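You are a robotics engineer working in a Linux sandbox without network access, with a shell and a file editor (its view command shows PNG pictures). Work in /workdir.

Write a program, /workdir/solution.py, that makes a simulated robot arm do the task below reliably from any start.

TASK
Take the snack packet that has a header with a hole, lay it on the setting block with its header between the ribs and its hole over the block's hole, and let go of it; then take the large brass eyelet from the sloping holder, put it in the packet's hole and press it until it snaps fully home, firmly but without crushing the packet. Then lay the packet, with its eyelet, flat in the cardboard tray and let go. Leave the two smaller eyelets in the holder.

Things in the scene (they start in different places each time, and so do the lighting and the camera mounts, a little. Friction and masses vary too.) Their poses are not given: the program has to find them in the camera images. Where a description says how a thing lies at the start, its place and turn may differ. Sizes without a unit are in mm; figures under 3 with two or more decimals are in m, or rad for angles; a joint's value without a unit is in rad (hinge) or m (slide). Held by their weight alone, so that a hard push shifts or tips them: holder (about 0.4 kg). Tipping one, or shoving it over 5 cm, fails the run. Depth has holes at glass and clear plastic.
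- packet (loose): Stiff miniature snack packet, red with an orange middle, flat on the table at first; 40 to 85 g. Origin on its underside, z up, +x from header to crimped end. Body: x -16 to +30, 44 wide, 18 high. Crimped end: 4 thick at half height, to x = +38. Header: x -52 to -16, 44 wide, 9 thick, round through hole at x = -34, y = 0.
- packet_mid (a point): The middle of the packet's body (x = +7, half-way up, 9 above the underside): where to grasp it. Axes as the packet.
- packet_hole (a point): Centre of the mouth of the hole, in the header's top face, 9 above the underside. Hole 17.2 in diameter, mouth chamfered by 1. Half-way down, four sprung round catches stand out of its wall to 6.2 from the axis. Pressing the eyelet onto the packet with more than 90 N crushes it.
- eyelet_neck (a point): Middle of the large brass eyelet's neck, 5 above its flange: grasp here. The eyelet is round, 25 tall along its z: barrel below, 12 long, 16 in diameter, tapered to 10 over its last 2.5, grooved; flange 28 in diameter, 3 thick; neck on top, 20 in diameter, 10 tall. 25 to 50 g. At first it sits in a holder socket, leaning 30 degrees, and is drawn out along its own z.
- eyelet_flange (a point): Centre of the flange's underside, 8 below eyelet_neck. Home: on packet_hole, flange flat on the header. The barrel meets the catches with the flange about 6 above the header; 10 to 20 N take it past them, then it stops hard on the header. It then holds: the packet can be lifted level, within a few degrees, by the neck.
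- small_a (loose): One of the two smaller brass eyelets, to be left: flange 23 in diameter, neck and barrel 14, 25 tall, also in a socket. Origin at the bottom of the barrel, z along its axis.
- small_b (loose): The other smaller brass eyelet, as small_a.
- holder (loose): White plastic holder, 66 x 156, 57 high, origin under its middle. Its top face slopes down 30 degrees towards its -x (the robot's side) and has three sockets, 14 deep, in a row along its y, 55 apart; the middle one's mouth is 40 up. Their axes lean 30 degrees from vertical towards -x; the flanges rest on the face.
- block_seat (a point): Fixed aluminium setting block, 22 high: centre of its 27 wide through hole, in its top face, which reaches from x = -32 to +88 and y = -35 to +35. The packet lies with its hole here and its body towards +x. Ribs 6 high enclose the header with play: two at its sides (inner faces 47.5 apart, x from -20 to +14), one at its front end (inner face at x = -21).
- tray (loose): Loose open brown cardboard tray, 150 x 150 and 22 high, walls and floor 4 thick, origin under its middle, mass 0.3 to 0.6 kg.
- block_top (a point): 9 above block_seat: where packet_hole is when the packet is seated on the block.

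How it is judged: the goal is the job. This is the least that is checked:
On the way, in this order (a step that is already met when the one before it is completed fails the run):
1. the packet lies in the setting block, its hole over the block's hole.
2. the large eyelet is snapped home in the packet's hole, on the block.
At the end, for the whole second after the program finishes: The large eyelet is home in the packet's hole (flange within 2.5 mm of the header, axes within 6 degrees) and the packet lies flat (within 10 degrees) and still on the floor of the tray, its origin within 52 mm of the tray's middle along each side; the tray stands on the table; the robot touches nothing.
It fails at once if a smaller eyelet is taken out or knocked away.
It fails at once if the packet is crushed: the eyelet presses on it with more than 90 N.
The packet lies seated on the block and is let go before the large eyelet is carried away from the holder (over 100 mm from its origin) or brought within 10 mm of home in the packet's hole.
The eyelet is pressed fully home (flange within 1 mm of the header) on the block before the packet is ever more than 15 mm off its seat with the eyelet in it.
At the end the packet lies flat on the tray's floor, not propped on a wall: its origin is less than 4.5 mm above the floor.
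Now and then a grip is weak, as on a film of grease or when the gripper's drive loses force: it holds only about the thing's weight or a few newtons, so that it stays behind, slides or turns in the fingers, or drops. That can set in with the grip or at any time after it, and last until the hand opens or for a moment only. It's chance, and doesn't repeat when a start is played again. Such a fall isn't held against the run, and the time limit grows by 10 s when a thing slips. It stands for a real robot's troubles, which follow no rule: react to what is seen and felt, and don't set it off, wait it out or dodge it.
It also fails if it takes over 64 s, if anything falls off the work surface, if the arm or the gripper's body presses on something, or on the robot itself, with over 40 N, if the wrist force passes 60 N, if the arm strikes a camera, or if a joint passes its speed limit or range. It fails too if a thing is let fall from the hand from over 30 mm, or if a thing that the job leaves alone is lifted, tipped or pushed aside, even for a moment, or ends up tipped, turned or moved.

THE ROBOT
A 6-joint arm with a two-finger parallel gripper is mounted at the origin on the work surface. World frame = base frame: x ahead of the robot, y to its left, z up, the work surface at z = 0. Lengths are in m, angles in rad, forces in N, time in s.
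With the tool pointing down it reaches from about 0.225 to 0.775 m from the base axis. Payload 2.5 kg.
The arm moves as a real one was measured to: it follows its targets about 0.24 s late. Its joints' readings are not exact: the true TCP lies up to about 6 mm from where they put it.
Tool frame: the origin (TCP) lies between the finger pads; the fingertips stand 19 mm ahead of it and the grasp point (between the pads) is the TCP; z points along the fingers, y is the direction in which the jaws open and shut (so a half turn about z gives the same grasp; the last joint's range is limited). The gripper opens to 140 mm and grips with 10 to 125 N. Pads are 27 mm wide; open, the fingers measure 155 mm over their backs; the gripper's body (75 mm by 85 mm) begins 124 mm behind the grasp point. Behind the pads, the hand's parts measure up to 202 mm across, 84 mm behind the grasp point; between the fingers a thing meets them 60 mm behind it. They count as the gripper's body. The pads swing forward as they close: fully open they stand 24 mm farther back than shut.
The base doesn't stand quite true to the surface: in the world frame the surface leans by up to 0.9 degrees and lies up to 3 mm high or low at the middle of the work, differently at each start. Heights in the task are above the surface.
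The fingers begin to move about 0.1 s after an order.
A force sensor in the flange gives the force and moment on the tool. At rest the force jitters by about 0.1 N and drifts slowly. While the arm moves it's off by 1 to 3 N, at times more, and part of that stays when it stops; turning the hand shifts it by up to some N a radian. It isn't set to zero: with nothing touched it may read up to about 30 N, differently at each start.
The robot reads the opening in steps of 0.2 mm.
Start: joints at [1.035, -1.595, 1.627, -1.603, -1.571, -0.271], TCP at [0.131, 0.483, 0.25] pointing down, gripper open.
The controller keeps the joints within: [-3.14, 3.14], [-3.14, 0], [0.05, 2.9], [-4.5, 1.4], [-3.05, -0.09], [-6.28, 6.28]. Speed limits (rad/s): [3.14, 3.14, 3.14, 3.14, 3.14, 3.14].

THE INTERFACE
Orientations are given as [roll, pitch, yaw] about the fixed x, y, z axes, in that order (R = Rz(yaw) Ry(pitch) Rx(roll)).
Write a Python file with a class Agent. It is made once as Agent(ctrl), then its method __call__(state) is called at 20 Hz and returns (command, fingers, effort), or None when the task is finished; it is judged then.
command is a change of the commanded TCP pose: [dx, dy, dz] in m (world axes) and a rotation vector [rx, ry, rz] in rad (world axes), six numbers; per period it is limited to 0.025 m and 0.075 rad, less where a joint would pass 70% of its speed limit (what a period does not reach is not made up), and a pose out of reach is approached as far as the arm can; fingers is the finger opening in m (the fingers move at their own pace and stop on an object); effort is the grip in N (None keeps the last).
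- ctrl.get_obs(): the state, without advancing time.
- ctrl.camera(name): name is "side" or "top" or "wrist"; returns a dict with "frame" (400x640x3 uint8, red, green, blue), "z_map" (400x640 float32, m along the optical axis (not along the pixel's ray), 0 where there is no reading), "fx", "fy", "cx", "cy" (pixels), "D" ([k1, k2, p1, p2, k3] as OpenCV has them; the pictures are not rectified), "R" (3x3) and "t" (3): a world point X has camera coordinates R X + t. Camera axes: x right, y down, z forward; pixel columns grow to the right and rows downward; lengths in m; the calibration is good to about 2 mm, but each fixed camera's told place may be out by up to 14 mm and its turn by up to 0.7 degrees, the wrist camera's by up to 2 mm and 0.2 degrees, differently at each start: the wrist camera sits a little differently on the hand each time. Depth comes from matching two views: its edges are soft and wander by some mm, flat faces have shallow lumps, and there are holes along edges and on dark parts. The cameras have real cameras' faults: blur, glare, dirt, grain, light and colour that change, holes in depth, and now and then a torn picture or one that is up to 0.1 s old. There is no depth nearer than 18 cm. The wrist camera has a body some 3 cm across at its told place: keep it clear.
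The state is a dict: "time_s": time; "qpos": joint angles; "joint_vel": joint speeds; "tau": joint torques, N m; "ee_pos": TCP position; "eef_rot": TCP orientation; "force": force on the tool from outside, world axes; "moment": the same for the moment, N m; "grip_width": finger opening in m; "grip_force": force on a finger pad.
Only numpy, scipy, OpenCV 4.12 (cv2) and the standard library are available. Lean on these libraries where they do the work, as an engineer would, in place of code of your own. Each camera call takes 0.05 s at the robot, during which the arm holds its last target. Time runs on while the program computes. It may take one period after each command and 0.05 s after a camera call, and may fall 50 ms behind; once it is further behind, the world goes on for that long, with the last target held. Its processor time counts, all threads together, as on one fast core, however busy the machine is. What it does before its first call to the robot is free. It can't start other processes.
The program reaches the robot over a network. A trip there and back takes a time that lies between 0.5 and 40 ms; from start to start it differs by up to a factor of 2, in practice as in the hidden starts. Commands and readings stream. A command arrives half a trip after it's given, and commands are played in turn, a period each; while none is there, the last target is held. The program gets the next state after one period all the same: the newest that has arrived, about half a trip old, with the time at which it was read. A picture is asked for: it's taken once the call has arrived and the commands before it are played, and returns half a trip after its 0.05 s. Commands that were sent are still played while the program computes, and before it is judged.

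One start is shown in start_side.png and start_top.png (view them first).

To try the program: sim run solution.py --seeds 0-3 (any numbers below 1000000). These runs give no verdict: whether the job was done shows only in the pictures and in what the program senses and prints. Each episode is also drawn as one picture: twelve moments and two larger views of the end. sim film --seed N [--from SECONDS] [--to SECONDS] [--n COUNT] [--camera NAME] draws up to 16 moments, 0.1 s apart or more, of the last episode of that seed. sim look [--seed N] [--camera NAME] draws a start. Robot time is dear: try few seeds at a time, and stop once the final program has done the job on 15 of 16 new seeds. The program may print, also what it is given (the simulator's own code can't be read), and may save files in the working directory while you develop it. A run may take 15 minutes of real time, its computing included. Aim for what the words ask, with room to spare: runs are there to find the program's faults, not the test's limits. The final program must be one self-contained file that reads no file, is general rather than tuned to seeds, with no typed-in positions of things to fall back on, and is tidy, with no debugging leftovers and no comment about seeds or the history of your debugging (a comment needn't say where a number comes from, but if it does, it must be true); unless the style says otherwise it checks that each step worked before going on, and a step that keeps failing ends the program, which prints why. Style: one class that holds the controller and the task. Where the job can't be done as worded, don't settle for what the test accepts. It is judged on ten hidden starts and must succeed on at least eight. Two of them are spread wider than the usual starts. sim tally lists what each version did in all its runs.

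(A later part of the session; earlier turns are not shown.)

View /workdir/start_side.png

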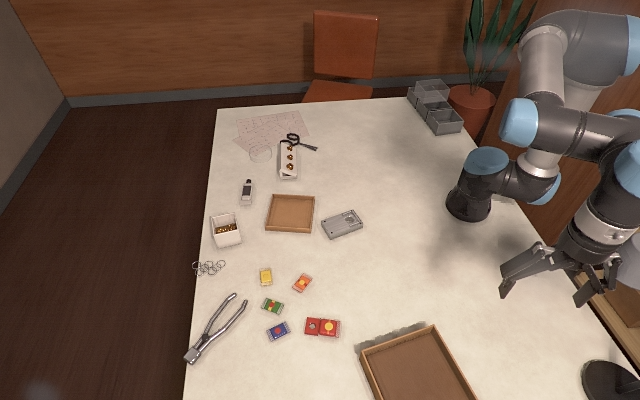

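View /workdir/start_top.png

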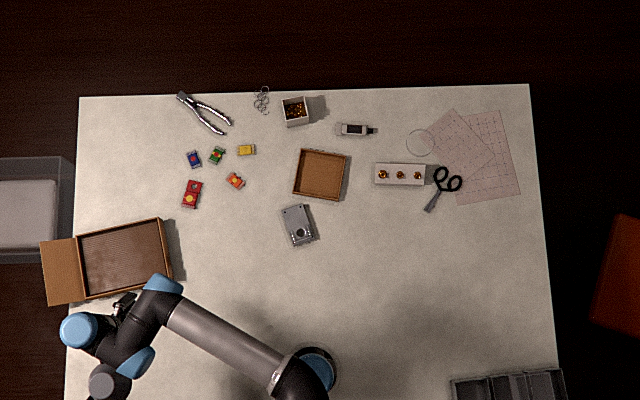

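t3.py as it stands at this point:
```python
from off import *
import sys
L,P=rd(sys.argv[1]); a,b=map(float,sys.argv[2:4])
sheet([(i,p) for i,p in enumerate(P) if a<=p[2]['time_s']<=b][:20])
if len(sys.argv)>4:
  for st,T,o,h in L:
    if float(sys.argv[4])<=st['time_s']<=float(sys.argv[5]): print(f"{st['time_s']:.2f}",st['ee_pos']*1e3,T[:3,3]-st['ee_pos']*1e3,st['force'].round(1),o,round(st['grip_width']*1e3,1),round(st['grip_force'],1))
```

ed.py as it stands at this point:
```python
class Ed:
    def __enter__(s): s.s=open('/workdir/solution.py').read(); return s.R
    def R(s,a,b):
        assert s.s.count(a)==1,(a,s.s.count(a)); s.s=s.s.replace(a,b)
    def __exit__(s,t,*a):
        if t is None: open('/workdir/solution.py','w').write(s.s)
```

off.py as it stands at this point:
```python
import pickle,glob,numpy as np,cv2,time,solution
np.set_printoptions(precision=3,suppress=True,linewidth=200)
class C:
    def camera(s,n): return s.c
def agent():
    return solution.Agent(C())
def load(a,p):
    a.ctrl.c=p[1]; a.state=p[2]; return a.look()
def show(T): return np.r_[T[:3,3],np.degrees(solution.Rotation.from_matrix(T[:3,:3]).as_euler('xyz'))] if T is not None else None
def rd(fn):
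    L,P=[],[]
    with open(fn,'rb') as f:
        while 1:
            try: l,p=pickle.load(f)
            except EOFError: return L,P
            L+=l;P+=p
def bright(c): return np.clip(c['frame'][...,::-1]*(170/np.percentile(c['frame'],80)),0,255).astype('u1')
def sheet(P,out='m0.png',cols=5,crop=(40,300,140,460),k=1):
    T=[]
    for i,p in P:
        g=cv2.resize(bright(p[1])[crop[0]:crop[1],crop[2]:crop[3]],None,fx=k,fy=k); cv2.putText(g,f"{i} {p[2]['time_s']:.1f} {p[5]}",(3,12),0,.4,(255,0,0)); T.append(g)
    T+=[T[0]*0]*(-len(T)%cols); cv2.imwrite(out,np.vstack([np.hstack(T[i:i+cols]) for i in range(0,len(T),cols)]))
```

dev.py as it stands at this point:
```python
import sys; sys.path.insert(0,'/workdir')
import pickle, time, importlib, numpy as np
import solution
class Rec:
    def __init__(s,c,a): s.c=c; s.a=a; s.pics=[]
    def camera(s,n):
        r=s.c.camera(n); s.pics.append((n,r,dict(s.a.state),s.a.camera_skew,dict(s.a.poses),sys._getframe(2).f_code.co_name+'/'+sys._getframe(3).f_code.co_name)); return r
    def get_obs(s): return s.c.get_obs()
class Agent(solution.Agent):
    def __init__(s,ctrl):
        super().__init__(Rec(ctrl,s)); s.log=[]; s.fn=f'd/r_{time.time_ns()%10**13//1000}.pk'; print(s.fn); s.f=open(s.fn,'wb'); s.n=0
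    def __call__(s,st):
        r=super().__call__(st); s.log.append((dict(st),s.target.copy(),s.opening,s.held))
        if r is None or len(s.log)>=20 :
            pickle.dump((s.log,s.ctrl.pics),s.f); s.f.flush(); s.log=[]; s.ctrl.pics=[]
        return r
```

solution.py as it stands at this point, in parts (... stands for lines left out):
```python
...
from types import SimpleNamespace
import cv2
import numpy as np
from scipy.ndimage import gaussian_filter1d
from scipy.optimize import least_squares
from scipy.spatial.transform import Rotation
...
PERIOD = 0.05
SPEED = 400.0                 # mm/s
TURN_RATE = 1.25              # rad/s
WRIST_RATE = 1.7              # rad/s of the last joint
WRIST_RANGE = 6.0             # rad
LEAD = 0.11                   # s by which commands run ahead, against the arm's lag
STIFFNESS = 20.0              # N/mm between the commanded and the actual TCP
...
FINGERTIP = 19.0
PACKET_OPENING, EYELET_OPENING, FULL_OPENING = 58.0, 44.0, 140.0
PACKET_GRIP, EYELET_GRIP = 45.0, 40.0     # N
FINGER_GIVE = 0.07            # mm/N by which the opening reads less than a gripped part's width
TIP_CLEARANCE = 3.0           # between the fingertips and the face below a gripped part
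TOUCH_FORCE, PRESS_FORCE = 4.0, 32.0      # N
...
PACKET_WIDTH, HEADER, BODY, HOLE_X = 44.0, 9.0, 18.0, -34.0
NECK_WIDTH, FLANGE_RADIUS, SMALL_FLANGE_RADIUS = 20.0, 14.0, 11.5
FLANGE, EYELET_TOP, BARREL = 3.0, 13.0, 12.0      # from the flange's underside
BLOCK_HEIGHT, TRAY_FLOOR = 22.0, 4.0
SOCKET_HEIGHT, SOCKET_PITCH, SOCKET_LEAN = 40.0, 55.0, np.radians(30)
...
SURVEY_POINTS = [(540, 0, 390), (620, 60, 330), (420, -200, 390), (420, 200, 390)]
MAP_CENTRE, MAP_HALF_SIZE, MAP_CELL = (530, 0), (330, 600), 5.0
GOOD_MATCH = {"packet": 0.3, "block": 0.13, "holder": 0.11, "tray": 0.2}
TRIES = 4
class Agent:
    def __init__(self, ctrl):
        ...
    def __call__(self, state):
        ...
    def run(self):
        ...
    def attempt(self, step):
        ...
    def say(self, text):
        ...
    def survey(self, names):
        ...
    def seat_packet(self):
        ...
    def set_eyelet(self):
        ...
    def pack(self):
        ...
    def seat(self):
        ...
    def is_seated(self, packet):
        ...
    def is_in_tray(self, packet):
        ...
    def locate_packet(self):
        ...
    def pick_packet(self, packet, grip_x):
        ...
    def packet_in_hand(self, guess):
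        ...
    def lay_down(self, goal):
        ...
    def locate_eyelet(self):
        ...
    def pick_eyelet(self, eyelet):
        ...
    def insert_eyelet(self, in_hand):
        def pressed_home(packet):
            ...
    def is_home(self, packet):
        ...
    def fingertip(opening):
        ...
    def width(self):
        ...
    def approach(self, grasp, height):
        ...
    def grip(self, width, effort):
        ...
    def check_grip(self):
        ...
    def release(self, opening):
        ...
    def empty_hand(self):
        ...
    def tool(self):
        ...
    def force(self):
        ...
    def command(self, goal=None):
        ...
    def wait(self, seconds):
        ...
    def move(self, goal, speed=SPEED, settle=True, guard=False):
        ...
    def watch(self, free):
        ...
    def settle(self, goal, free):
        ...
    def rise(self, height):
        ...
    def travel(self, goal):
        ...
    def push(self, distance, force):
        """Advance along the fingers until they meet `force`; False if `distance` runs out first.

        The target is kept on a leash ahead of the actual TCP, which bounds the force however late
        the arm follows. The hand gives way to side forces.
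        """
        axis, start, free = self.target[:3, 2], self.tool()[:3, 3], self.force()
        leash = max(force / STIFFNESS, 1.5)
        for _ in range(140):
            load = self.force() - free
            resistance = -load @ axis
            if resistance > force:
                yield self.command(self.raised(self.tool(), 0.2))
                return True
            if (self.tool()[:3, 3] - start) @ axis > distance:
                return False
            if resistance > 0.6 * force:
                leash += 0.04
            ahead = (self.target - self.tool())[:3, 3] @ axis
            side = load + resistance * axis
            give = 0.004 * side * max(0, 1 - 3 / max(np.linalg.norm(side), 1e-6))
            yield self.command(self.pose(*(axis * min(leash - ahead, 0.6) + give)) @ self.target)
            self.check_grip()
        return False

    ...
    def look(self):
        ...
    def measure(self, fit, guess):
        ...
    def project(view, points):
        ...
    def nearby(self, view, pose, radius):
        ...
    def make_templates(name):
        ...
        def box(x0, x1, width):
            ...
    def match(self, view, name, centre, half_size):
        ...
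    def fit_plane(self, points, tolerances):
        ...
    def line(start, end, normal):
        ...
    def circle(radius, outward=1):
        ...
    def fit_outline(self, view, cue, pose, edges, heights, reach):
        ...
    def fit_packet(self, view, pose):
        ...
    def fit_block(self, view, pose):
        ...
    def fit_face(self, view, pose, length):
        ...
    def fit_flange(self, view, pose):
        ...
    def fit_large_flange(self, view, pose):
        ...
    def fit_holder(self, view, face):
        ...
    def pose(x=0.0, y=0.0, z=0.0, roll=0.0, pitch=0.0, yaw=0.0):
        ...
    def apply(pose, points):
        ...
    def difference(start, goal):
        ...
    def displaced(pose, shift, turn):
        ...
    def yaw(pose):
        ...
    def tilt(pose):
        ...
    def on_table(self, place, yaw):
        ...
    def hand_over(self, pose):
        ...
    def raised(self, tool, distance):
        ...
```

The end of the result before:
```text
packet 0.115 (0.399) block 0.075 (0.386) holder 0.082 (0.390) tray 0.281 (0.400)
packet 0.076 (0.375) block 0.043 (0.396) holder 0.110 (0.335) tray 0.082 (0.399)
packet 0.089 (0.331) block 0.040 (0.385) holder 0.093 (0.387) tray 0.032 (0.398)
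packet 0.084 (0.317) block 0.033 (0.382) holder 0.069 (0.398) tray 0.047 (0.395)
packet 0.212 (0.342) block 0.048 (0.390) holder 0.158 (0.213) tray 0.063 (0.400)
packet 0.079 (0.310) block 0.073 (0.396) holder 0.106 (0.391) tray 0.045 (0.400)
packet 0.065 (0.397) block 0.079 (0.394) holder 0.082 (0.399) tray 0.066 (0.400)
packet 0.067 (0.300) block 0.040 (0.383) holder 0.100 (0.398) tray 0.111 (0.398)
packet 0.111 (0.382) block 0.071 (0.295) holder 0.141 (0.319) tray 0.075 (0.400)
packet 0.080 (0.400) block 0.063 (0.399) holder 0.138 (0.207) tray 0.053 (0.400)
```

```bash
cd /workdir; sed -i 's/^GOOD_MATCH = .*/GOOD_MATCH = {"packet": 0.25, "block": 0.18, "holder": 0.2, "tray": 0.22}/' solution.py; sim run dev.py --seeds 0-1
```

```text
seed 0: ran (30.87 s, 0.35 s of it while the program computed)
  peaks (forces smoothed over 0.04 s; joint_speed as a share of its limit): {'wrist_N': 32.67, 'joint_speed': 0.58}
  printed:
    d/r_2156594516.pk
      2.4 s  DBG match packet 0.080 [470. 300.] 5.86
      2.4 s  DBG match block 0.063 [ 420. -105.] 6.07
      2.4 s  DBG match holder 0.138 [ 505. -270.] 5.86
      2.4 s  DBG match tray 0.053 [570. 140.] 0.42
      4.5 s  DBG seat [-102.09  418.9   -19.11] yaw -0.215 tilt 0.009
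      5.9 s  DBG grip 44.9 46.2
      8.0 s  DBG in hand [-0.12  0.9   0.04] [-0.002 -0.003  0.   ]
      8.0 s  DBG in hand [-0.2  -0.71  0.04] [ 0.004 -0.     0.   ]
     10.2 s  DBG touch True [-0.18 -0.05 -0.5 ]
     11.2 s  DBG seat [-32.76   0.12   0.1 ] yaw 0.013 tilt 0.009
     13.7 s  DBG eyelet [-11.    53.76   2.79] [-0.95 -0.73  0.  ]
     15.1 s  DBG grip 18.8 39.8
     17.1 s  DBG seat [-31.91   0.28   0.25] yaw 0.010 tilt 0.005
     21.5 s  DBG press True [-1.4  -0.52  0.84]
     22.7 s  DBG neck [13.1 13.2 13.2]
     23.4 s  DBG tray -205.1 -181.0 z 22.2 tilt 0.007
     24.8 s  DBG grip 44.8 45.8
     26.4 s  DBG in hand [-0.34  0.5  -0.23] [-0.002  0.    -0.   ]
     28.2 s  DBG touch True [-0.06  0.03  0.17]
     29.2 s  DBG tray 5.6 -5.0 z 5.5 tilt 0.041
     29.2 s  DBG neck [13.3 13.3 13.3]
     29.2 s  done: the packet lies in the tray with its eyelet home
seed 1: stopped at 38.19 s: the program stopped with an error, or used up its computing time (38.19 s, 0.36 s of it while the program computed)
  peaks (forces smoothed over 0.04 s; joint_speed as a share of its limit): {'wrist_N': 33.28, 'joint_speed': 0.58}
  printed:
    Traceback (most recent call last):
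      File "/workdir/dev.py", line 15, in __call__
        pickle.dump((s.log,s.ctrl.pics),s.f); s.f.flush(); s.log=[]; s.ctrl.pics=[]
        ~~~~~~~~~~~^^^^^^^^^^^^^^^^^^^^^^^^^
    OSError: [Errno 27] File too large
    d/r_2156621369.pk
      2.4 s  DBG match packet 0.111 [535. 260.] 4.82
      2.4 s  DBG match block 0.071 [550. 110.] 0.42
      2.4 s  DBG match holder 0.141 [ 570. -300.] 0.21
      2.4 s  DBG match tray 0.075 [ 645. -100.] 0.63
      4.6 s  DBG seat [ 23.7  176.57 -18.47] yaw -1.770 tilt 0.004
      6.0 s  DBG grip 44.9 46.4
      8.5 s  DBG in hand [ 0.33 -0.73 -0.03] [ 0.001  0.001 -0.006]
      8.5 s  DBG in hand [-0.05  1.    0.03] [-0. -0. -0.]
     10.8 s  DBG touch True [-0.2  -0.09 -0.44]
     11.9 s  DBG seat [-33.19  -0.     0.25] yaw -0.002 tilt 0.003
     14.9 s  DBG eyelet [-15.48 -47.94   7.85] [ 0.65 -0.53 -0.  ]
     16.3 s  DBG grip 19.0 40.0
     16.9 s  set_eyelet: it slipped out of the fingers
     19.0 s  DBG eyelet [-15.19 -47.35   7.68] [ 0.65 -0.4   0.  ]
     20.4 s  DBG grip 19.0 40.0
     20.9 s  set_eyelet: it slipped out of the fingers
     23.0 s  DBG eyelet [-14.9  -47.03   7.54] [ 0.67 -0.48 -0.  ]
     24.4 s  DBG grip 19.0 39.9
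     27.2 s  DBG seat [-3.273e+01 -1.000e-02  1.400e-01] yaw 0.001 tilt 0.004
     32.7 s  DBG press True [-1.09 -0.59  0.08]
     34.0 s  DBG neck [13.  12.8 12.9]
     34.8 s  DBG tray 87.3 218.4 z 22.4 tilt 0.004
     36.2 s  DBG grip 44.9 46.5
     37.8 s  DBG in hand [-0.8   0.12  0.03] [ 0.001 -0.003  0.01 ]
seed 0 drawn, picture: /workdir/pics/film_18_0.png
seed 1 drawn, picture: /workdir/pics/film_18_1.png
2 run
```

```bash
cd /workdir; sed -i 's/except EOFError/except (EOFError,pickle.UnpicklingError)/' off.py; ls -la d/r_2156*; python3 t3.py d/r_2156621369.pk 14 35 16.1 17.2;  python3 t3.py d/r_2156621369.pk 14 35 20.2 21.1; python3 t3.py d/r_2156621369.pk 14 35 24.3 33 | awk 'NR<30||NR%2==0'
```

View /workdir/m0.png

View /workdir/pics/film_18_0.png

```text
-rw-r--r-- 1 agent agent 57742754 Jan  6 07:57 d/r_2156594516.pk
-rw-r--r-- 1 agent agent 67108864 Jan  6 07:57 d/r_2156621369.pk
16.12 [ 550.735 -350.714   63.5  ] [-0.011 -0.023  0.062] [-3.8  6.3  0.3] 0.0 44.0 0.0
16.18 [ 550.74  -350.728   63.492] [-0.016 -0.009  0.071] [-3.6  5.9  0.3] 0.0 39.9 0.0
16.23 [ 550.744 -350.736   63.51 ] [-0.021 -0.002  0.052] [-4.   6.3  0.5] 0.0 27.9 0.0
16.27 [ 550.776 -350.759   63.579] [-0.052  0.022 -0.016] [-4.6  7.7  5.9] 0.0 16.2 38.4
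16.32 [ 550.821 -350.816   63.705] [-0.231  0.067  0.097] [-3.1  6.6  1.5] 0.0 16.2 40.0
16.45 [ 550.801 -350.818   63.702] [-0.735  0.024  1.044] [-3.   6.4  1.1] 0.0 16.2 39.9
16.50 [ 550.79  -350.807   63.689] [-1.831 -0.083  3.051] [-3.2  6.3  0.8] 0.0 16.2 40.0
16.55 [ 550.724 -350.789   63.658] [-3.506 -0.252  6.218] [-3.5  6.9 -0.4] 0.0 18.4 13.5
16.60 [ 550.559 -350.75    63.723] [-5.612 -0.487 10.241] [-3.3  6.9 -0.4] 0.0 19.6 1.9
16.65 [ 550.313 -350.735   64.16 ] [-7.939 -0.724 14.438] [-3.1  7.  -0.3] 0.0 19.8 1.5
16.70 [ 549.774 -350.758   65.083] [-10.019  -0.928  18.231] [-3.5  6.5 -0.7] 0.0 19.8 1.2
16.75 [ 548.877 -350.818   66.66 ] [-11.595  -1.082  21.107] [-3.1  7.1 -0.7] 0.0 19.8 0.9
16.80 [ 547.601 -350.939   68.95 ] [-12.46   -1.147  22.672] [-3.   6.6 -0.9] 0.0 19.8 0.4
16.85 [ 545.987 -351.107   71.906] [-10.846  -0.979  19.716] [-2.   7.8 -1.5] 24.664 10.7 0.0
16.90 [ 544.113 -351.325   75.357] [-8.972 -0.761 16.265] [-2.   6.7 -1.5] 24.664 0.3 0.0
16.95 [ 542.111 -351.56    79.065] [-6.97  -0.526 12.558] [-3.6  6.6 -0.3] 24.664 0.0 0.0
17.00 [ 540.299 -351.8     82.52 ] [-5.158 -0.286  9.102] [-3.   7.1 -0.3] 24.664 4.1 0.0
17.05 [ 538.843 -351.966   85.258] [-3.702 -0.12   6.365] [-2.5  7.2 -0.1] 24.664 16.2 0.0
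17.10 [ 537.734 -352.049   87.254] [-3.428 -0.109  5.872] [-3.1  7.5 -0.9] 24.664 24.3 0.0
17.15 [ 536.93  -352.092   88.663] [-5.595 -0.323  9.814] [-2.6  7.9 -0.5] 24.664 24.6 0.0
17.20 [ 536.355 -352.102   89.642] [-9.508 -0.702 16.917] [-2.7  7.7 -1.2] 24.664 24.6 0.0
20.21 [ 550.974 -350.244   63.498] [-0.019 -0.006  0.061] [-3.3  6.7 -0.7] 0.0 39.9 0.0
20.26 [ 550.974 -350.245   63.503] [-0.02  -0.005  0.056] [-3.6  6.7 -0.7] 0.0 27.9 0.0
20.31 [ 551.006 -350.268   63.572] [-0.052  0.018 -0.013] [-4.6  7.8  4.6] 0.0 16.2 38.4
20.36 [ 551.047 -350.332   63.698] [-0.226  0.07   0.101] [-3.8  7.  -0. ] 0.0 16.2 40.0
20.49 [ 551.025 -350.324   63.69 ] [-0.728  0.016  1.054] [-3.   7.  -0.4] 0.0 16.2 40.0
20.54 [ 551.014 -350.321   63.68 ] [-1.823 -0.086  3.057] [-3.1  6.8 -0.3] 0.0 16.2 40.0
20.59 [ 550.942 -350.286   63.631] [-3.49  -0.275  6.244] [-2.9  6.4 -1.1] 0.0 19.1 6.0
20.64 [ 550.791 -350.256   63.711] [-5.607 -0.507 10.253] [-3.1  6.6 -1. ] 0.0 19.8 1.5
20.69 [ 550.549 -350.247   64.161] [-7.935 -0.744 14.437] [-3.3  5.8 -0.4] 0.0 19.8 1.0
20.74 [ 550.003 -350.279   65.083] [-10.006  -0.945  18.233] [-3.2  6.5 -0.7] 0.0 19.8 0.9
20.79 [ 549.108 -350.343   66.66 ] [-11.581  -1.1    21.11 ] [-2.7  6.9 -0.5] 0.0 19.8 0.7
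20.84 [ 547.839 -350.463   68.957] [-12.45   -1.171  22.67 ] [-2.3  6.4 -1.7] 0.0 19.8 0.3
20.89 [ 546.223 -350.627   71.906] [-10.834  -1.007  19.721] [-2.8  5.6 -1.6] 24.836 10.8 0.0
20.94 [ 544.352 -350.851   75.36 ] [-8.964 -0.782 16.267] [-2.6  7.4 -1.2] 24.836 0.3 0.0
20.99 [ 542.352 -351.091   79.068] [-6.964 -0.543 12.559] [-2.1  7.  -1.4] 24.836 0.0 0.0
21.04 [ 540.539 -351.343   82.52 ] [-5.151 -0.291  9.107] [-3.7  6.2 -0.2] 24.836 4.1 0.0
21.09 [ 539.083 -351.509   85.259] [-3.695 -0.125  6.368] [-2.4  6.2 -0.5] 24.836 16.2 0.0
24.34 [ 551.201 -349.865   63.574] [-0.046  0.039 -0.018] [-4.9  6.7  5.4] 0.0 16.2 38.4
24.39 [ 551.242 -349.929   63.701] [-0.22   0.091  0.096] [-3.9  6.5  0.8] 0.0 16.2 39.9
24.52 [ 551.226 -349.931   63.703] [-0.73   0.045  1.038] [-3.4  6.5  0.2] 0.0 16.2 39.9
24.57 [ 551.223 -349.932   63.706] [-1.834 -0.055  3.026] [-3.7  6.2  0.3] 0.0 16.2 39.9
24.62 [ 551.185 -349.939   63.716] [-3.54  -0.208  6.152] [-3.4  6.6 -0.5] 0.0 16.2 39.9
24.68 [ 551.02  -349.919   63.789] [-5.648 -0.435 10.165] [-2.8  6.4 -1.2] 0.0 16.2 39.8
24.73 [ 550.758 -349.899   64.197] [-7.962 -0.689 14.388] [-2.5  6.5 -0.8] 0.0 16.2 39.8
24.77 [ 550.213 -349.926   65.111] [-10.039  -0.902  18.187] [-1.9  6.2 -1.6] 0.0 16.2 39.8
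24.82 [ 549.306 -349.997   66.679] [-11.608  -1.057  21.071] [-2.1  6.6 -2. ] 0.0 16.2 39.8
24.88 [ 548.031 -350.125   68.967] [-12.476  -1.124  22.636] [-1.8  5.7 -1.3] 0.0 16.2 39.8
24.93 [ 546.408 -350.29    71.909] [-12.513  -1.111  22.679] [-2.3  6.9 -2.4] 0.0 16.2 39.8
24.98 [ 544.506 -350.45    75.309] [-11.689  -1.05   21.216] [-2.5  5.8 -2.3] 0.0 16.2 39.9
25.02 [ 542.486 -350.674   79.021] [-10.11   -0.866  18.298] [-2.1  6.5 -1.1] 0.0 16.2 39.9
25.07 [ 540.46  -350.912   82.766] [-7.997 -0.619 14.396] [-1.9  7.  -0.7] 0.0 16.2 39.9
25.12 [ 538.566 -351.126   86.264] [-5.712 -0.37  10.195] [-2.5  7.  -0.5] 0.0 16.2 39.9
25.18 [ 536.931 -351.302   89.292] [-3.64  -0.155  6.382] [-1.9  7.   0.2] 0.0 16.2 39.9
25.23 [ 535.639 -351.425   91.664] [-2.058 -0.005  3.488] [-3.2  7.1 -1. ] 0.0 16.2 39.9
25.27 [ 534.721 -351.498   93.31 ] [-1.048  0.077  1.677] [-2.4  7.1 -0.6] 0.0 16.2 39.9
25.32 [ 534.153 -351.519   94.301] [-0.381  1.299  0.687] [-2.1  6.8 -0.8] 0.0 16.2 39.9
25.38 [ 533.844 -351.513   94.789] [0.316 6.016 0.207] [-3.1  7.1 -2.1] 0.0 16.2 39.9
25.43 [ 533.707 -351.473   94.983] [ 1.271 15.944  0.03 ] [-3.1  6.9 -1.3] 0.0 16.2 39.9
25.48 [ 533.678 -351.254   95.015] [ 2.587 31.413  0.025] [-2.7  6.9 -1.5] 0.0 16.2 39.9
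25.52 [ 533.678 -350.464   94.982] [ 4.265 51.069  0.092] [-2.6  5.5 -1.8] 0.0 16.2 39.9
25.57 [ 533.819 -348.172   94.908] [ 6.026 71.953  0.204] [-3.2  5.7 -0.5] 0.0 16.2 39.9
25.62 [ 534.207 -343.401   94.79 ] [ 7.574 90.769  0.362] [-3.   4.1 -1.7] 0.0 16.2 39.9
25.68 [ 535.037 -335.405   94.75 ] [  8.573 105.046   0.44 ] [-3.   4.4 -1.6] 0.0 16.2 39.9
25.73 [ 536.329 -323.813   94.711] [  8.962 113.939   0.513] [-3.2  3.  -1.6] 0.0 16.2 39.9
25.77 [ 538.039 -308.952   94.695] [  8.865 118.737   0.562] [-3.8  6.1 -1. ] 0.0 16.2 39.9
25.82 [ 540.027 -291.63    94.697] [  8.491 121.074   0.592] [-2.4  6.2 -0.5] 0.0 16.2 39.9
25.88 [ 542.091 -272.826   94.718] [  8.04  121.93    0.604] [-1.1  7.3 -0.8] 0.0 16.2 39.9
25.98 [ 545.952 -233.68    94.728] [  7.406 122.102   0.661] [-2.8  7.1 -2. ] 0.0 16.2 39.9
26.07 [ 549.428 -194.209   94.7  ] [  7.157 121.95    0.754] [-0.7  6.6 -0.9] 0.0 16.2 39.9
26.18 [ 552.685 -154.88    94.681] [  7.127 121.939   0.839] [-1.   7.1 -2.8] 0.0 16.2 39.9
26.27 [ 555.878 -115.696   94.712] [  7.161 122.074   0.874] [-0.8  6.  -1.9] 0.0 16.2 39.9
26.38 [559.059 -76.604  94.761] [  7.207 122.3     0.89 ] [-2.6  6.8 -3. ] 0.0 16.2 39.9
26.48 [562.277 -37.579  94.948] [  7.216 122.594   0.77 ] [-1.9  8.7 -2.8] 0.0 16.2 39.9
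26.57 [565.54    1.437  95.165] [  6.694 116.973   0.609] [-2.6  7.  -3.2] 0.0 16.2 39.9
26.68 [568.823  40.323  95.418] [ 4.533 91.749  0.378] [-2.8  7.2 -2.3] 0.0 16.2 39.9
26.77 [571.633  76.457  95.665] [ 1.369 51.312  0.124] [-1.8  8.8 -1.4] 0.0 16.2 39.9
26.88 [573.058 103.259  95.746] [-0.592 17.969  0.032] [-2.3 10.8 -2.5] 0.0 16.2 39.9
26.98 [573.188 116.636  95.774] [-0.791  3.766  0.002] [-2.2  9.9 -2. ] 0.0 16.2 39.9
27.07 [572.851 120.324  95.687] [-0.453  0.078  0.089] [-1.2  8.2 -2.2] 0.0 16.2 39.9
27.18 [572.623 120.734  95.709] [-0.225 -0.332  0.067] [-1.4  7.  -2.3] 0.0 16.2 39.9
27.50 [572.389 120.44   95.742] [-6.923 -3.163 -5.453] [-1.9  7.4 -2.9] 0.0 16.2 39.9
27.60 [572.2   120.32   95.594] [-21.587  -9.742 -17.067] [-1.   7.6 -2.3] 0.0 16.2 39.9
27.70 [569.175 118.848  93.137] [-18.406  -8.199 -14.487] [ 0.1  8.5 -1.3] 0.0 16.2 39.9
27.80 [561.68  115.455  87.135] [-6.947 -3.019 -5.346] [-2.2  7.7 -2.7] 0.0 16.2 39.9
27.90 [556.197 113.088  82.862] [-1.473 -0.664 -3.623] [-1.8  8.  -3.6] 0.0 16.2 39.9
28.00 [554.919 112.475  81.829] [ -0.225  -0.091 -10.607] [-1.6  8.1 -1.8] 0.0 16.2 39.9
28.10 [554.774 112.397  80.472] [ -0.099  -0.039 -14.657] [-0.8  8.5 -1.4] 0.0 16.2 39.9
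28.20 [554.724 112.385  76.516] [-0.044 -0.02  -9.186] [-1.3  8.8 -2.5] 0.0 16.2 39.9
28.30 [554.708 112.366  71.831] [-0.023  0.006 -3.042] [-1.2  8.4 -2.8] 0.0 16.2 39.9
28.40 [554.574 112.364  69.273] [ 0.112  0.008 -0.484] [-1.1  7.4 -2.6] 0.0 16.2 39.9
28.50 [554.617 112.369  68.737] [ 0.064 -0.003 -1.148] [-1.7  7.5 -1.9] 0.0 16.2 39.9
28.60 [554.662 112.374  68.636] [ 0.017 -0.011 -1.6  ] [-1.5  7.2 -1.7] 0.0 16.2 39.9
28.70 [554.671 112.356  68.217] [ 0.006  0.006 -1.6  ] [-1.9  7.4 -2.3] 0.0 16.2 39.9
28.80 [554.658 112.35   67.653] [ 0.017  0.009 -1.6  ] [-2.   7.6 -1.6] 0.0 16.2 39.9
28.90 [554.632 112.358  67.118] [ 0.041 -0.002 -1.6  ] [-1.6  8.6 -2.6] 0.0 16.2 39.9
29.00 [554.631 112.358  66.595] [ 0.041 -0.005 -1.6  ] [-1.3  8.6 -2.1] 0.0 16.2 39.9
29.10 [554.672 112.343  66.129] [-0.002  0.009 -1.6  ] [-1.7  8.8 -1.1] 0.0 16.2 40.0
29.20 [554.753 112.324  65.738] [-0.085  0.025 -1.6  ] [-2.   8.4  1.7] 0.0 16.2 40.2
29.30 [554.861 112.306  65.42 ] [-0.194  0.042 -1.6  ] [-3.3  8.5  4.1] 0.0 16.2 40.4
29.40 [554.979 112.29   65.148] [-0.313  0.057 -1.599] [-3.7  8.2  5.5] 0.0 16.2 40.5
29.50 [555.035 112.303  64.831] [-0.37   0.042 -1.599] [-3.   8.5  6.7] 0.0 16.2 40.6
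29.60 [555.066 112.31   64.515] [-0.402  0.033 -1.599] [-2.3  8.2  5.5] 0.0 16.2 40.4
29.70 [554.969 112.296  64.043] [-0.306  0.045 -1.599] [-1.7  8.   1.7] 0.0 16.2 40.2
29.80 [555.049 112.322  63.809] [-0.388  0.018 -1.599] [-2.6  7.2  5.4] 0.0 16.2 40.5
29.90 [555.04  112.294  63.435] [-0.38   0.044 -1.599] [-1.9  8.2  2.4] 0.0 16.2 40.3
30.00 [554.931 112.277  62.921] [-0.273  0.059 -1.599] [-2.3  9.2  0.6] 0.0 16.2 40.1
30.10 [554.81  112.333  62.415] [-0.154 -0.    -1.599] [-2.4  8.1 -0.2] 0.0 16.2 40.0
30.20 [554.658 112.331  61.822] [-0.004 -0.001 -1.6  ] [-1.9  8.6 -2.8] 0.0 16.2 39.8
30.30 [554.586 112.338  61.266] [ 0.066 -0.01  -1.6  ] [-1.8  8.7 -3.1] 0.0 16.2 39.8
30.40 [554.57  112.338  60.724] [ 0.08  -0.014 -1.6  ] [-1.4  9.4 -3.1] 0.0 16.2 39.8
30.50 [554.567 112.332  60.176] [ 0.081 -0.01  -1.6  ] [-1.1  9.5 -2.7] 0.0 16.2 39.8
30.60 [554.572 112.331  59.641] [ 0.074 -0.012 -1.6  ] [-1.1  9.2 -3. ] 0.0 16.2 39.8
30.70 [554.572 112.325  59.094] [ 0.073 -0.008 -1.6  ] [-1.6  9.2 -3. ] 0.0 16.2 39.8
30.80 [554.577 112.325  58.567] [ 0.065 -0.011 -1.6  ] [-1.4  8.6 -2.4] 0.0 16.2 39.8
30.90 [554.736 112.326  58.256] [-0.095 -0.013 -1.6  ] [-3.1  8.2  3.8] 0.0 16.2 40.3
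31.00 [555.005 112.296  58.148] [-0.365  0.016 -1.599] [-3.5  8.   9.2] 0.0 16.2 40.8
31.10 [555.215 112.28   58.064] [-0.575  0.032 -1.598] [-4.3  7.8 12.8] 0.0 16.2 41.1
31.20 [555.36  112.27   58.013] [-0.724  0.042 -1.598] [-5.3  8.3 15.6] 0.0 16.2 41.3
31.30 [555.449 112.263  57.983] [-0.818  0.049 -1.597] [-5.7  7.3 16.9] 0.0 16.2 41.4
31.40 [555.506 112.257  57.961] [-0.884  0.055 -1.677] [-6.   7.4 17.7] 0.0 16.2 41.5
31.50 [555.543 112.256  57.952] [-0.934  0.055 -1.757] [-6.5  7.2 18.8] 0.0 16.2 41.6
31.60 [555.568 112.255  57.93 ] [-0.973  0.055 -1.837] [-6.7  7.3 19.4] 0.0 16.2 41.6
31.70 [555.605 112.257  57.918] [-1.027  0.053 -1.917] [-7.   7.4 20.6] 0.0 16.2 41.7
31.80 [555.635 112.255  57.897] [-1.075  0.054 -1.996] [-7.1  7.7 21.1] 0.0 16.2 41.8
31.90 [555.663 112.251  57.871] [-1.123  0.059 -2.076] [-7.4  7.3 21.9] 0.0 16.2 41.9
32.00 [555.7   112.249  57.852] [-1.182  0.06  -2.156] [-7.3  7.6 23.4] 0.0 16.2 42.0
32.10 [555.728 112.238  57.83 ] [-1.234  0.072 -2.236] [-7.8  7.5 23.8] 0.0 16.2 42.1
32.20 [555.758 112.243  57.808] [-1.289  0.066 -2.316] [-8.   7.5 25.2] 0.0 16.2 42.1
32.30 [555.789 112.238  57.793] [-1.349  0.07  -2.395] [-8.4  7.3 26.4] 0.0 16.2 42.2
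32.40 [555.809 112.237  57.767] [-1.397  0.07  -2.475] [-8.4  7.5 27.5] 0.0 16.2 42.3
32.50 [555.834 112.233  57.747] [-1.454  0.075 -2.555] [-8.8  7.6 28.5] 0.0 16.2 42.4
32.60 [555.857 112.228  57.722] [-1.512  0.079 -2.635] [-9.   7.4 29.5] 0.0 16.2 42.5
32.70 [555.878 112.227  57.703] [-0.009  0.001  0.215] [-9.5  7.6 31.2] 44.0 16.2 42.6
32.80 [555.922 112.232  57.832] [-0.053 -0.004  0.086] [-8.1  7.9 24.3] 44.0 16.2 42.1
32.90 [555.362 112.277  57.163] [ 0.507 -0.049  0.755] [-2.1  8.2 -2. ] 44.0 32.3 0.0
33.00 [555.493 112.261  57.298] [0.363 0.01  8.468] [-2.3  7.7 -1.4] 44.0 44.0 0.0
```

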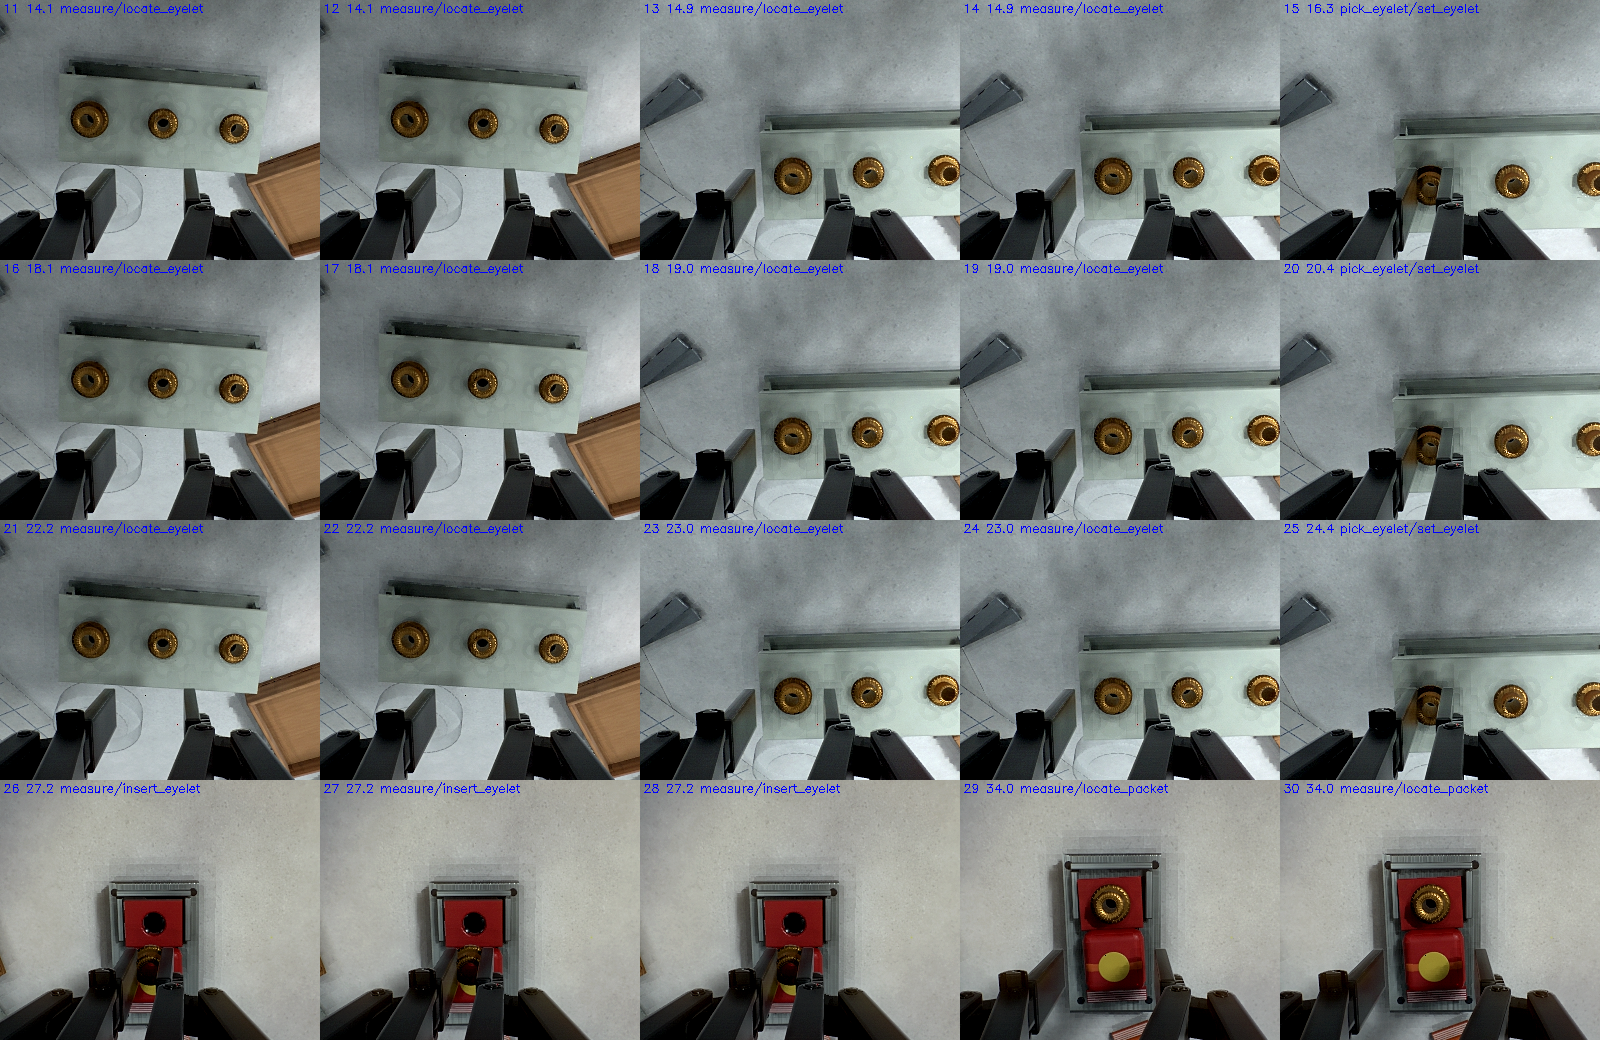

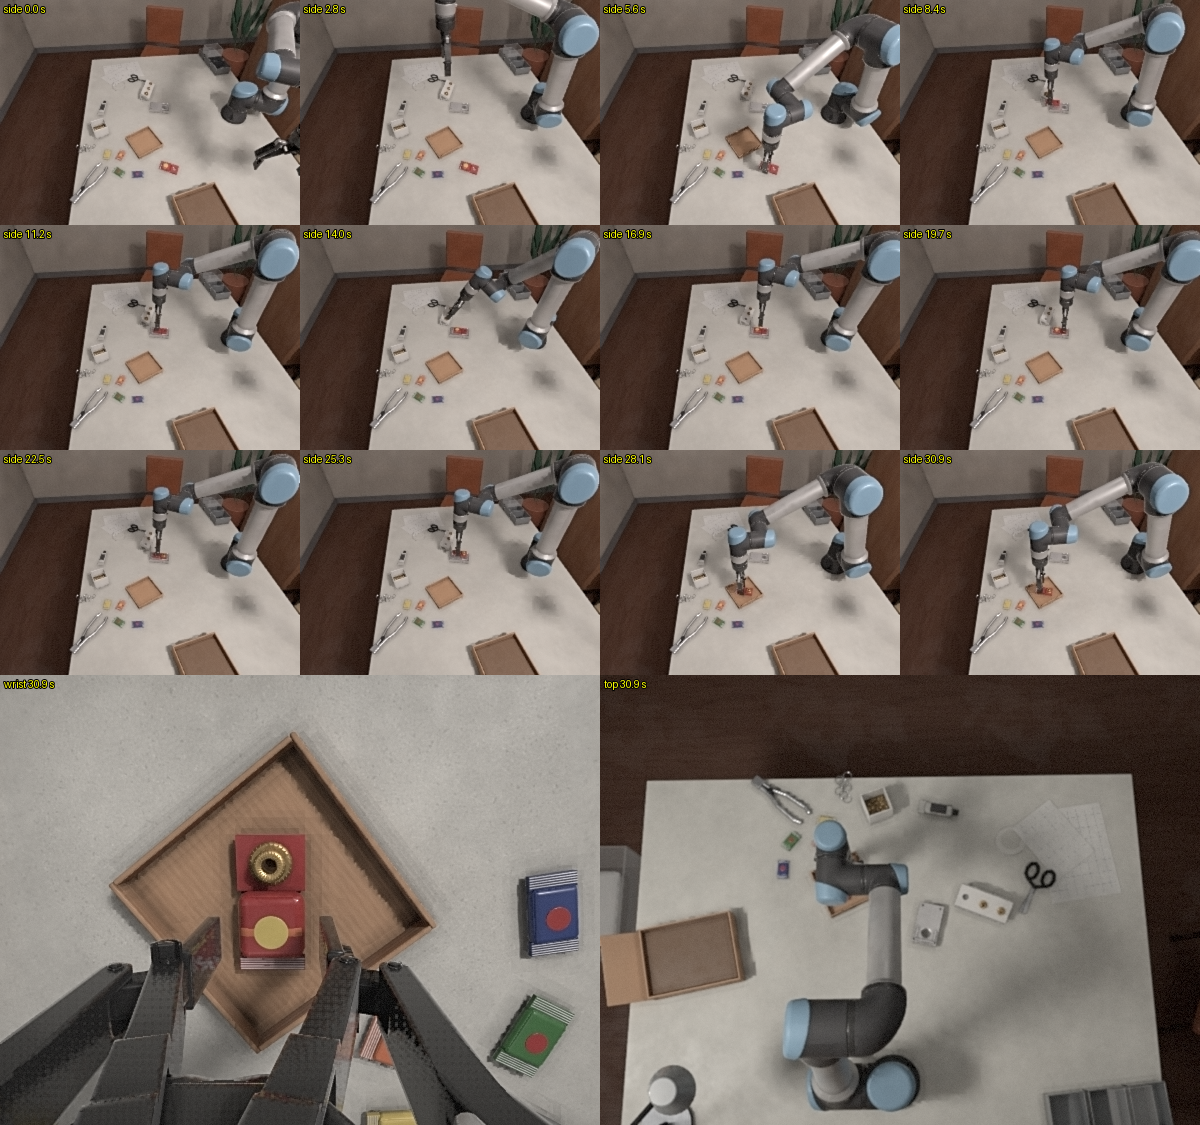

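```bash
cd /workdir; python3 - <<'E'
from ed import *
with Ed() as R:
    R("TRIES = 4","TRIES = 6")
    R("""        for _ in range(140):
""","""        advance = 0.0
        for _ in range(140):
""")
    R("""            if (self.tool()[:3, 3] - start) @ axis > distance:
                return False
            if resistance > 0.6 * force:
                leash += 0.04
""","""            before, advance = advance, (self.tool()[:3, 3] - start) @ axis
            if advance > distance:
                return False
            if resistance > 0.4 * force and advance - before < 0.06:
                leash += 0.1
""")
s=open('dev.py').read()
s=s.replace("s.f=open(s.fn,'wb'); ","import os; os.mkdir(s.fn); ").replace("pickle.dump((s.log,s.ctrl.pics),s.f); s.f.flush();","pickle.dump((s.log,s.ctrl.pics),open(f'{s.fn}/{s.n:03d}','wb')); s.n+=1;").replace("}.pk'","}'").replace("d/r_","d/e_")
open('dev.py','w').write(s)
s=open('off.py').read()
s=s.replace("    L,P=[],[]\n","    L,P=[],[]\n    if not fn.endswith('.pk'):\n        for g in sorted(glob.glob(fn+'/*')):\n            l,p=pickle.load(open(g,'rb')); L+=l;P+=p\n        return L,P\n")
open('off.py','w').write(s)
E
df -h . | tail -1; sim run dev.py --seeds 2-9 > o1.txt; grep -v "match\|drawn" o1.txt
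```

```text
/dev/vda        252G  2.5G   79G   4% /
seed 2: ran (31.13 s, 0.38 s of it while the program computed)
  peaks (forces smoothed over 0.04 s; joint_speed as a share of its limit): {'wrist_N': 34.47, 'joint_speed': 0.58}
  printed:
    d/e_2293388307
      4.5 s  DBG seat [-174.98  317.6   -21.05] yaw -0.082 tilt 0.008
      6.0 s  DBG grip 44.8 45.6
      7.9 s  DBG in hand [ 0.15  1.04 -0.03] [-0.003 -0.003  0.002]
      7.9 s  DBG in hand [-0.14 -0.92  0.01] [ 0. -0.  0.]
     10.2 s  DBG touch True [-0.32 -0.1  -0.23]
     11.2 s  DBG seat [-33.28   0.26   0.07] yaw -0.003 tilt 0.005
     13.9 s  DBG eyelet [ -5.73 -56.52   2.54] [ 0.87 -0.04  0.  ]
     15.3 s  DBG grip 19.0 39.9
     17.6 s  DBG seat [-32.68   0.16   0.08] yaw -0.006 tilt 0.010
     21.8 s  DBG press True [-1.27 -0.43  0.42]
     22.9 s  DBG neck [12.9 13.  13. ]
     23.7 s  DBG tray -138.1 -136.3 z 22.1 tilt 0.005
     25.1 s  DBG grip 44.9 46.1
     26.5 s  DBG in hand [ 0.23  0.37 -0.08] [-0.    -0.003  0.001]
     28.5 s  DBG touch True [-0.04  0.01  0.09]
     29.5 s  DBG tray 5.6 -4.5 z 5.5 tilt 0.042
     29.5 s  DBG neck [13.1 13.1 13.1]
     29.5 s  done: the packet lies in the tray with its eyelet home
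seed 3: ran (32.61 s, 0.35 s of it while the program computed)
  peaks (forces smoothed over 0.04 s; joint_speed as a share of its limit): {'wrist_N': 34.71, 'joint_speed': 0.58}
  printed:
    d/e_2293473173
      4.5 s  DBG seat [ 71.06 345.72 -21.17] yaw 0.765 tilt 0.011
      6.0 s  DBG grip 44.7 46.3
      7.9 s  DBG in hand [ 0.25  0.21 -0.21] [ 0.002 -0.002 -0.002]
      7.9 s  DBG in hand [-0.15 -0.33  0.05] [ 0.002  0.001 -0.001]
     11.6 s  DBG touch True [-0.26 -0.13  5.9 ]
     12.7 s  DBG seat [-33.03  -0.08   0.05] yaw 0.008 tilt 0.004
     15.3 s  DBG eyelet [-12.17  -2.8    1.09] [ 0.25 -0.51 -0.  ]
     16.7 s  DBG grip 18.4 39.1
     19.0 s  DBG seat [-3.25e+01 -2.00e-02  2.00e-01] yaw 0.000 tilt 0.011
     23.2 s  DBG press True [-0.98 -0.85  0.5 ]
     24.5 s  DBG neck [13.  12.7 12.9]
     24.5 s  DBG tray -168.2 70.8 z 22.1 tilt 0.003
     26.2 s  DBG grip 44.6 45.6
     27.8 s  DBG in hand [ 0.38  0.27 -0.33] [ 0.    -0.005  0.003]
     29.8 s  DBG touch True [-0.01 -0.01  0.43]
     30.9 s  DBG tray 3.9 -5.5 z 5.5 tilt 0.044
     30.9 s  DBG neck [12.9 13.  13. ]
     30.9 s  done: the packet lies in the tray with its eyelet home
seed 4: ran (32.25 s, 0.33 s of it while the program computed)
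  peaks (forces smoothed over 0.04 s; joint_speed as a share of its limit): {'wrist_N': 34.18, 'joint_speed': 0.58}
  printed:
    d/e_2293586760
      4.4 s  DBG seat [-103.52  239.49  -21.45] yaw 0.077 tilt 0.010
      5.9 s  DBG grip 44.8 45.9
      7.6 s  DBG in hand [-0.1   1.65 -0.21] [ 0.002 -0.001  0.033]
      7.6 s  DBG in hand [-0.21 -1.74  0.01] [-0.001  0.001 -0.001]
      9.9 s  DBG touch True [-0.21 -0.01 -0.2 ]
     10.9 s  DBG seat [-3.562e+01  6.000e-02  2.000e-02] yaw -0.042 tilt 0.008
     13.6 s  DBG eyelet [-10.99 -55.16   2.14] [ 1.34 -0.26  0.  ]
     15.0 s  DBG grip 18.9 39.6
     17.4 s  DBG seat [-35.37   0.05   0.36] yaw -0.011 tilt 0.013
     22.6 s  DBG press True [-2.06 -0.05  3.95]
     23.8 s  DBG neck [12.9 12.8 12.9]
     24.6 s  DBG tray -170.0 -3.7 z 22.2 tilt 0.010
     26.0 s  DBG grip 44.8 45.7
     27.4 s  DBG in hand [ 2.32 -0.22 -0.38] [0.003 0.003 0.009]
     29.5 s  DBG touch True [-0.03 -0.01  0.44]
     30.6 s  DBG tray 7.2 -1.6 z 5.6 tilt 0.041
     30.6 s  DBG neck [12.9 13.  13. ]
     30.6 s  done: the packet lies in the tray with its eyelet home
seed 5: ran (32.9 s, 0.37 s of it while the program computed)
  peaks (forces smoothed over 0.04 s; joint_speed as a share of its limit): {'wrist_N': 34.93, 'joint_speed': 0.59}
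  printed:
    d/e_2293532441
      4.7 s  DBG seat [-34.18 145.64 -19.17] yaw -1.635 tilt 0.004
      6.1 s  DBG grip 45.0 45.6
      8.5 s  DBG in hand [-0.67  0.95 -0.04] [ 0.     0.002 -0.001]
      8.5 s  DBG in hand [ 0.   -0.64  0.  ] [ 0.003 -0.    -0.   ]
     10.8 s  DBG touch True [-0.31 -0.02 -0.44]
     11.8 s  DBG seat [-3.317e+01 -2.000e-02  2.400e-01] yaw 0.008 tilt 0.006
     14.5 s  DBG eyelet [-10.95  55.27   4.  ] [-0.43  0.01  0.  ]
     15.9 s  DBG grip 19.2 40.2
     18.4 s  DBG resync
     19.1 s  DBG seat [-32.64   0.32   0.35] yaw 0.006 tilt 0.014
     23.5 s  DBG press True [-1.41 -0.22  1.07]
     24.6 s  DBG neck [13.1 13.2 13.1]
     25.4 s  DBG tray 151.4 172.5 z 22.4 tilt 0.007
     26.8 s  DBG grip 45.0 46.0
     28.3 s  DBG in hand [-0.02  0.1   0.02] [ 0.    -0.001 -0.002]
     30.2 s  DBG touch True [ 0.01 -0.11 -0.22]
     31.3 s  DBG tray 3.7 -6.5 z 5.7 tilt 0.042
     31.3 s  DBG neck [13.2 13.  13.1]
     31.3 s  done: the packet lies in the tray with its eyelet home
seed 6: ran (30.62 s, 0.31 s of it while the program computed)
  peaks (forces smoothed over 0.04 s; joint_speed as a share of its limit): {'wrist_N': 35.1, 'joint_speed': 0.58}
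  printed:
    d/e_2361783497
      4.4 s  DBG seat [ -2.8  276.34 -20.55] yaw 0.077 tilt 0.012
      5.9 s  DBG grip 44.7 46.2
      7.6 s  DBG in hand [-0.58  0.84 -0.02] [-0.003 -0.002 -0.004]
      7.6 s  DBG in hand [-0.15 -0.58  0.01] [-0.    -0.     0.003]
      9.9 s  DBG touch True [-0.34 -0.1  -0.21]
     11.0 s  DBG seat [-32.8   -0.26   0.08] yaw 0.016 tilt 0.005
     13.6 s  DBG eyelet [-12.14   1.05   2.6 ] [-0.05 -0.7  -0.  ]
     15.0 s  DBG grip 18.6 39.1
     17.4 s  DBG seat [-32.86  -0.32   0.28] yaw 0.010 tilt 0.011
     21.5 s  DBG press True [-1.37 -0.54  0.57]
     22.8 s  DBG neck [12.9 13.  13. ]
     22.8 s  DBG tray 15.9 186.3 z 22.1 tilt 0.008
     24.5 s  DBG grip 44.8 45.7
     25.9 s  DBG in hand [-0.24  0.56 -0.27] [-0.007 -0.001  0.01 ]
     27.9 s  DBG touch True [-0.07 -0.02  0.32]
     29.0 s  DBG tray 0.5 -7.2 z 5.5 tilt 0.043
     29.0 s  DBG neck [13.  12.9 12.9]
     29.0 s  done: the packet lies in the tray with its eyelet home
seed 7: ran (36.53 s, 0.31 s of it while the program computed)
  peaks (forces smoothed over 0.04 s; joint_speed as a share of its limit): {'wrist_N': 35.83, 'joint_speed': 0.58}
  printed:
    d/e_2365747643
      5.5 s  DBG seat [-59.12 422.38 -19.6 ] yaw 1.767 tilt 0.015
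      7.0 s  DBG grip 44.9 46.3
      9.4 s  DBG in hand [ 0.18 -0.79 -0.06] [ 0.004 -0.001 -0.011]
      9.4 s  DBG in hand [-0.06  0.58  0.03] [ 0.    -0.001 -0.001]
     11.7 s  DBG touch True [-0.38 -0.13 -0.49]
     12.7 s  DBG seat [-33.9   -0.35   0.15] yaw 0.006 tilt 0.008
     15.3 s  DBG eyelet [-13.17   1.13   4.78] [ 0.28 -0.58 -0.  ]
     16.7 s  DBG grip 18.8 39.5
     17.2 s  set_eyelet: it slipped out of the fingers
     18.9 s  DBG eyelet [-12.78   2.16   4.6 ] [ 0.31 -0.48  0.  ]
     20.3 s  DBG grip 18.8 39.5
     22.6 s  DBG seat [-33.04   0.     0.35] yaw 0.016 tilt 0.011
     26.9 s  DBG press True [-1.47 -0.61  0.61]
     28.1 s  DBG neck [13.2 13.  13.1]
     28.9 s  DBG tray -265.4 -34.1 z 22.3 tilt 0.008
     30.2 s  DBG grip 44.9 46.2
     31.9 s  DBG in hand [ 0.6   1.02 -0.13] [ 0.004 -0.001  0.007]
     33.8 s  DBG touch True [-0.1   0.03  0.05]
     34.9 s  DBG tray 4.1 -5.4 z 5.7 tilt 0.037
     34.9 s  DBG neck [13.3 13.3 13.1]
     34.9 s  done: the packet lies in the tray with its eyelet home
seed 8: ran (33.29 s, 0.34 s of it while the program computed)
  peaks (forces smoothed over 0.04 s; joint_speed as a share of its limit): {'wrist_N': 35.21, 'joint_speed': 0.58}
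  printed:
    d/e_2371751037
      5.0 s  DBG seat [231.48 264.59 -20.81] yaw -2.552 tilt 0.001
      6.4 s  DBG grip 44.7 46.7
      9.5 s  DBG in hand [ 0.42  0.98 -0.11] [0.002 0.001 0.013]
      9.5 s  DBG in hand [-0.07 -0.82  0.  ] [-0.001  0.     0.002]
     11.8 s  DBG touch True [-0.15 -0.09  0.01]
     12.9 s  DBG seat [-34.84  -0.3   -0.04] yaw -0.005 tilt 0.005
     15.7 s  DBG eyelet [-12.48  -2.09   3.77] [ 0.43 -0.48  0.  ]
     17.1 s  DBG grip 18.8 39.4
     19.6 s  DBG seat [-32.19  -0.23   0.21] yaw -0.009 tilt 0.014
     23.8 s  DBG press True [-1.23 -0.56  0.81]
     25.0 s  DBG neck [13.  13.  13.1]
     25.8 s  DBG tray -52.6 151.9 z 22.1 tilt 0.005
     27.2 s  DBG grip 44.8 45.3
     28.6 s  DBG in hand [ 0.01 -0.22 -0.18] [ 0.002 -0.001  0.011]
     30.6 s  DBG touch True [-0.08 -0.08  0.31]
     31.7 s  DBG tray 7.9 -0.9 z 5.4 tilt 0.045
     31.7 s  DBG neck [13.1 13.1 13. ]
     31.7 s  done: the packet lies in the tray with its eyelet home
seed 9: ran (32.62 s, 0.34 s of it while the program computed)
  peaks (forces smoothed over 0.04 s; joint_speed as a share of its limit): {'wrist_N': 36.93, 'joint_speed': 0.58}
  printed:
    d/e_2375658560
      4.6 s  DBG seat [-35.27 377.7  -20.24] yaw -1.109 tilt 0.006
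      6.0 s  DBG grip 44.8 45.5
      8.1 s  DBG in hand [-0.21  1.51 -0.02] [ 0.002 -0.002  0.003]
      8.1 s  DBG in hand [-0.09 -1.18  0.03] [-0.001  0.     0.001]
     10.6 s  DBG touch True [-0.23 -0.17 -0.04]
     11.7 s  DBG seat [-33.42   0.2   -0.04] yaw 0.001 tilt 0.003
     14.6 s  DBG eyelet [-19.46 -54.01   7.99] [ 0.98 -0.5   0.  ]
     16.0 s  DBG grip 18.6 39.4
     18.5 s  DBG seat [-3.292e+01  3.800e-01 -2.000e-02] yaw 0.002 tilt 0.010
     22.7 s  DBG press True [-1.04 -0.91  0.18]
     24.0 s  DBG neck [12.9 12.8 12.9]
     24.9 s  DBG tray -183.1 76.5 z 22.2 tilt 0.002
     26.3 s  DBG grip 44.8 45.5
     27.8 s  DBG in hand [-0.04  0.06 -0.25] [-0.004 -0.004  0.002]
     29.8 s  DBG touch True [-0.03 -0.04  0.24]
     30.9 s  DBG tray 6.8 1.1 z 5.5 tilt 0.046
     30.9 s  DBG neck [12.9 13.  12.8]
     30.9 s  done: the packet lies in the tray with its eyelet home
8 run
```

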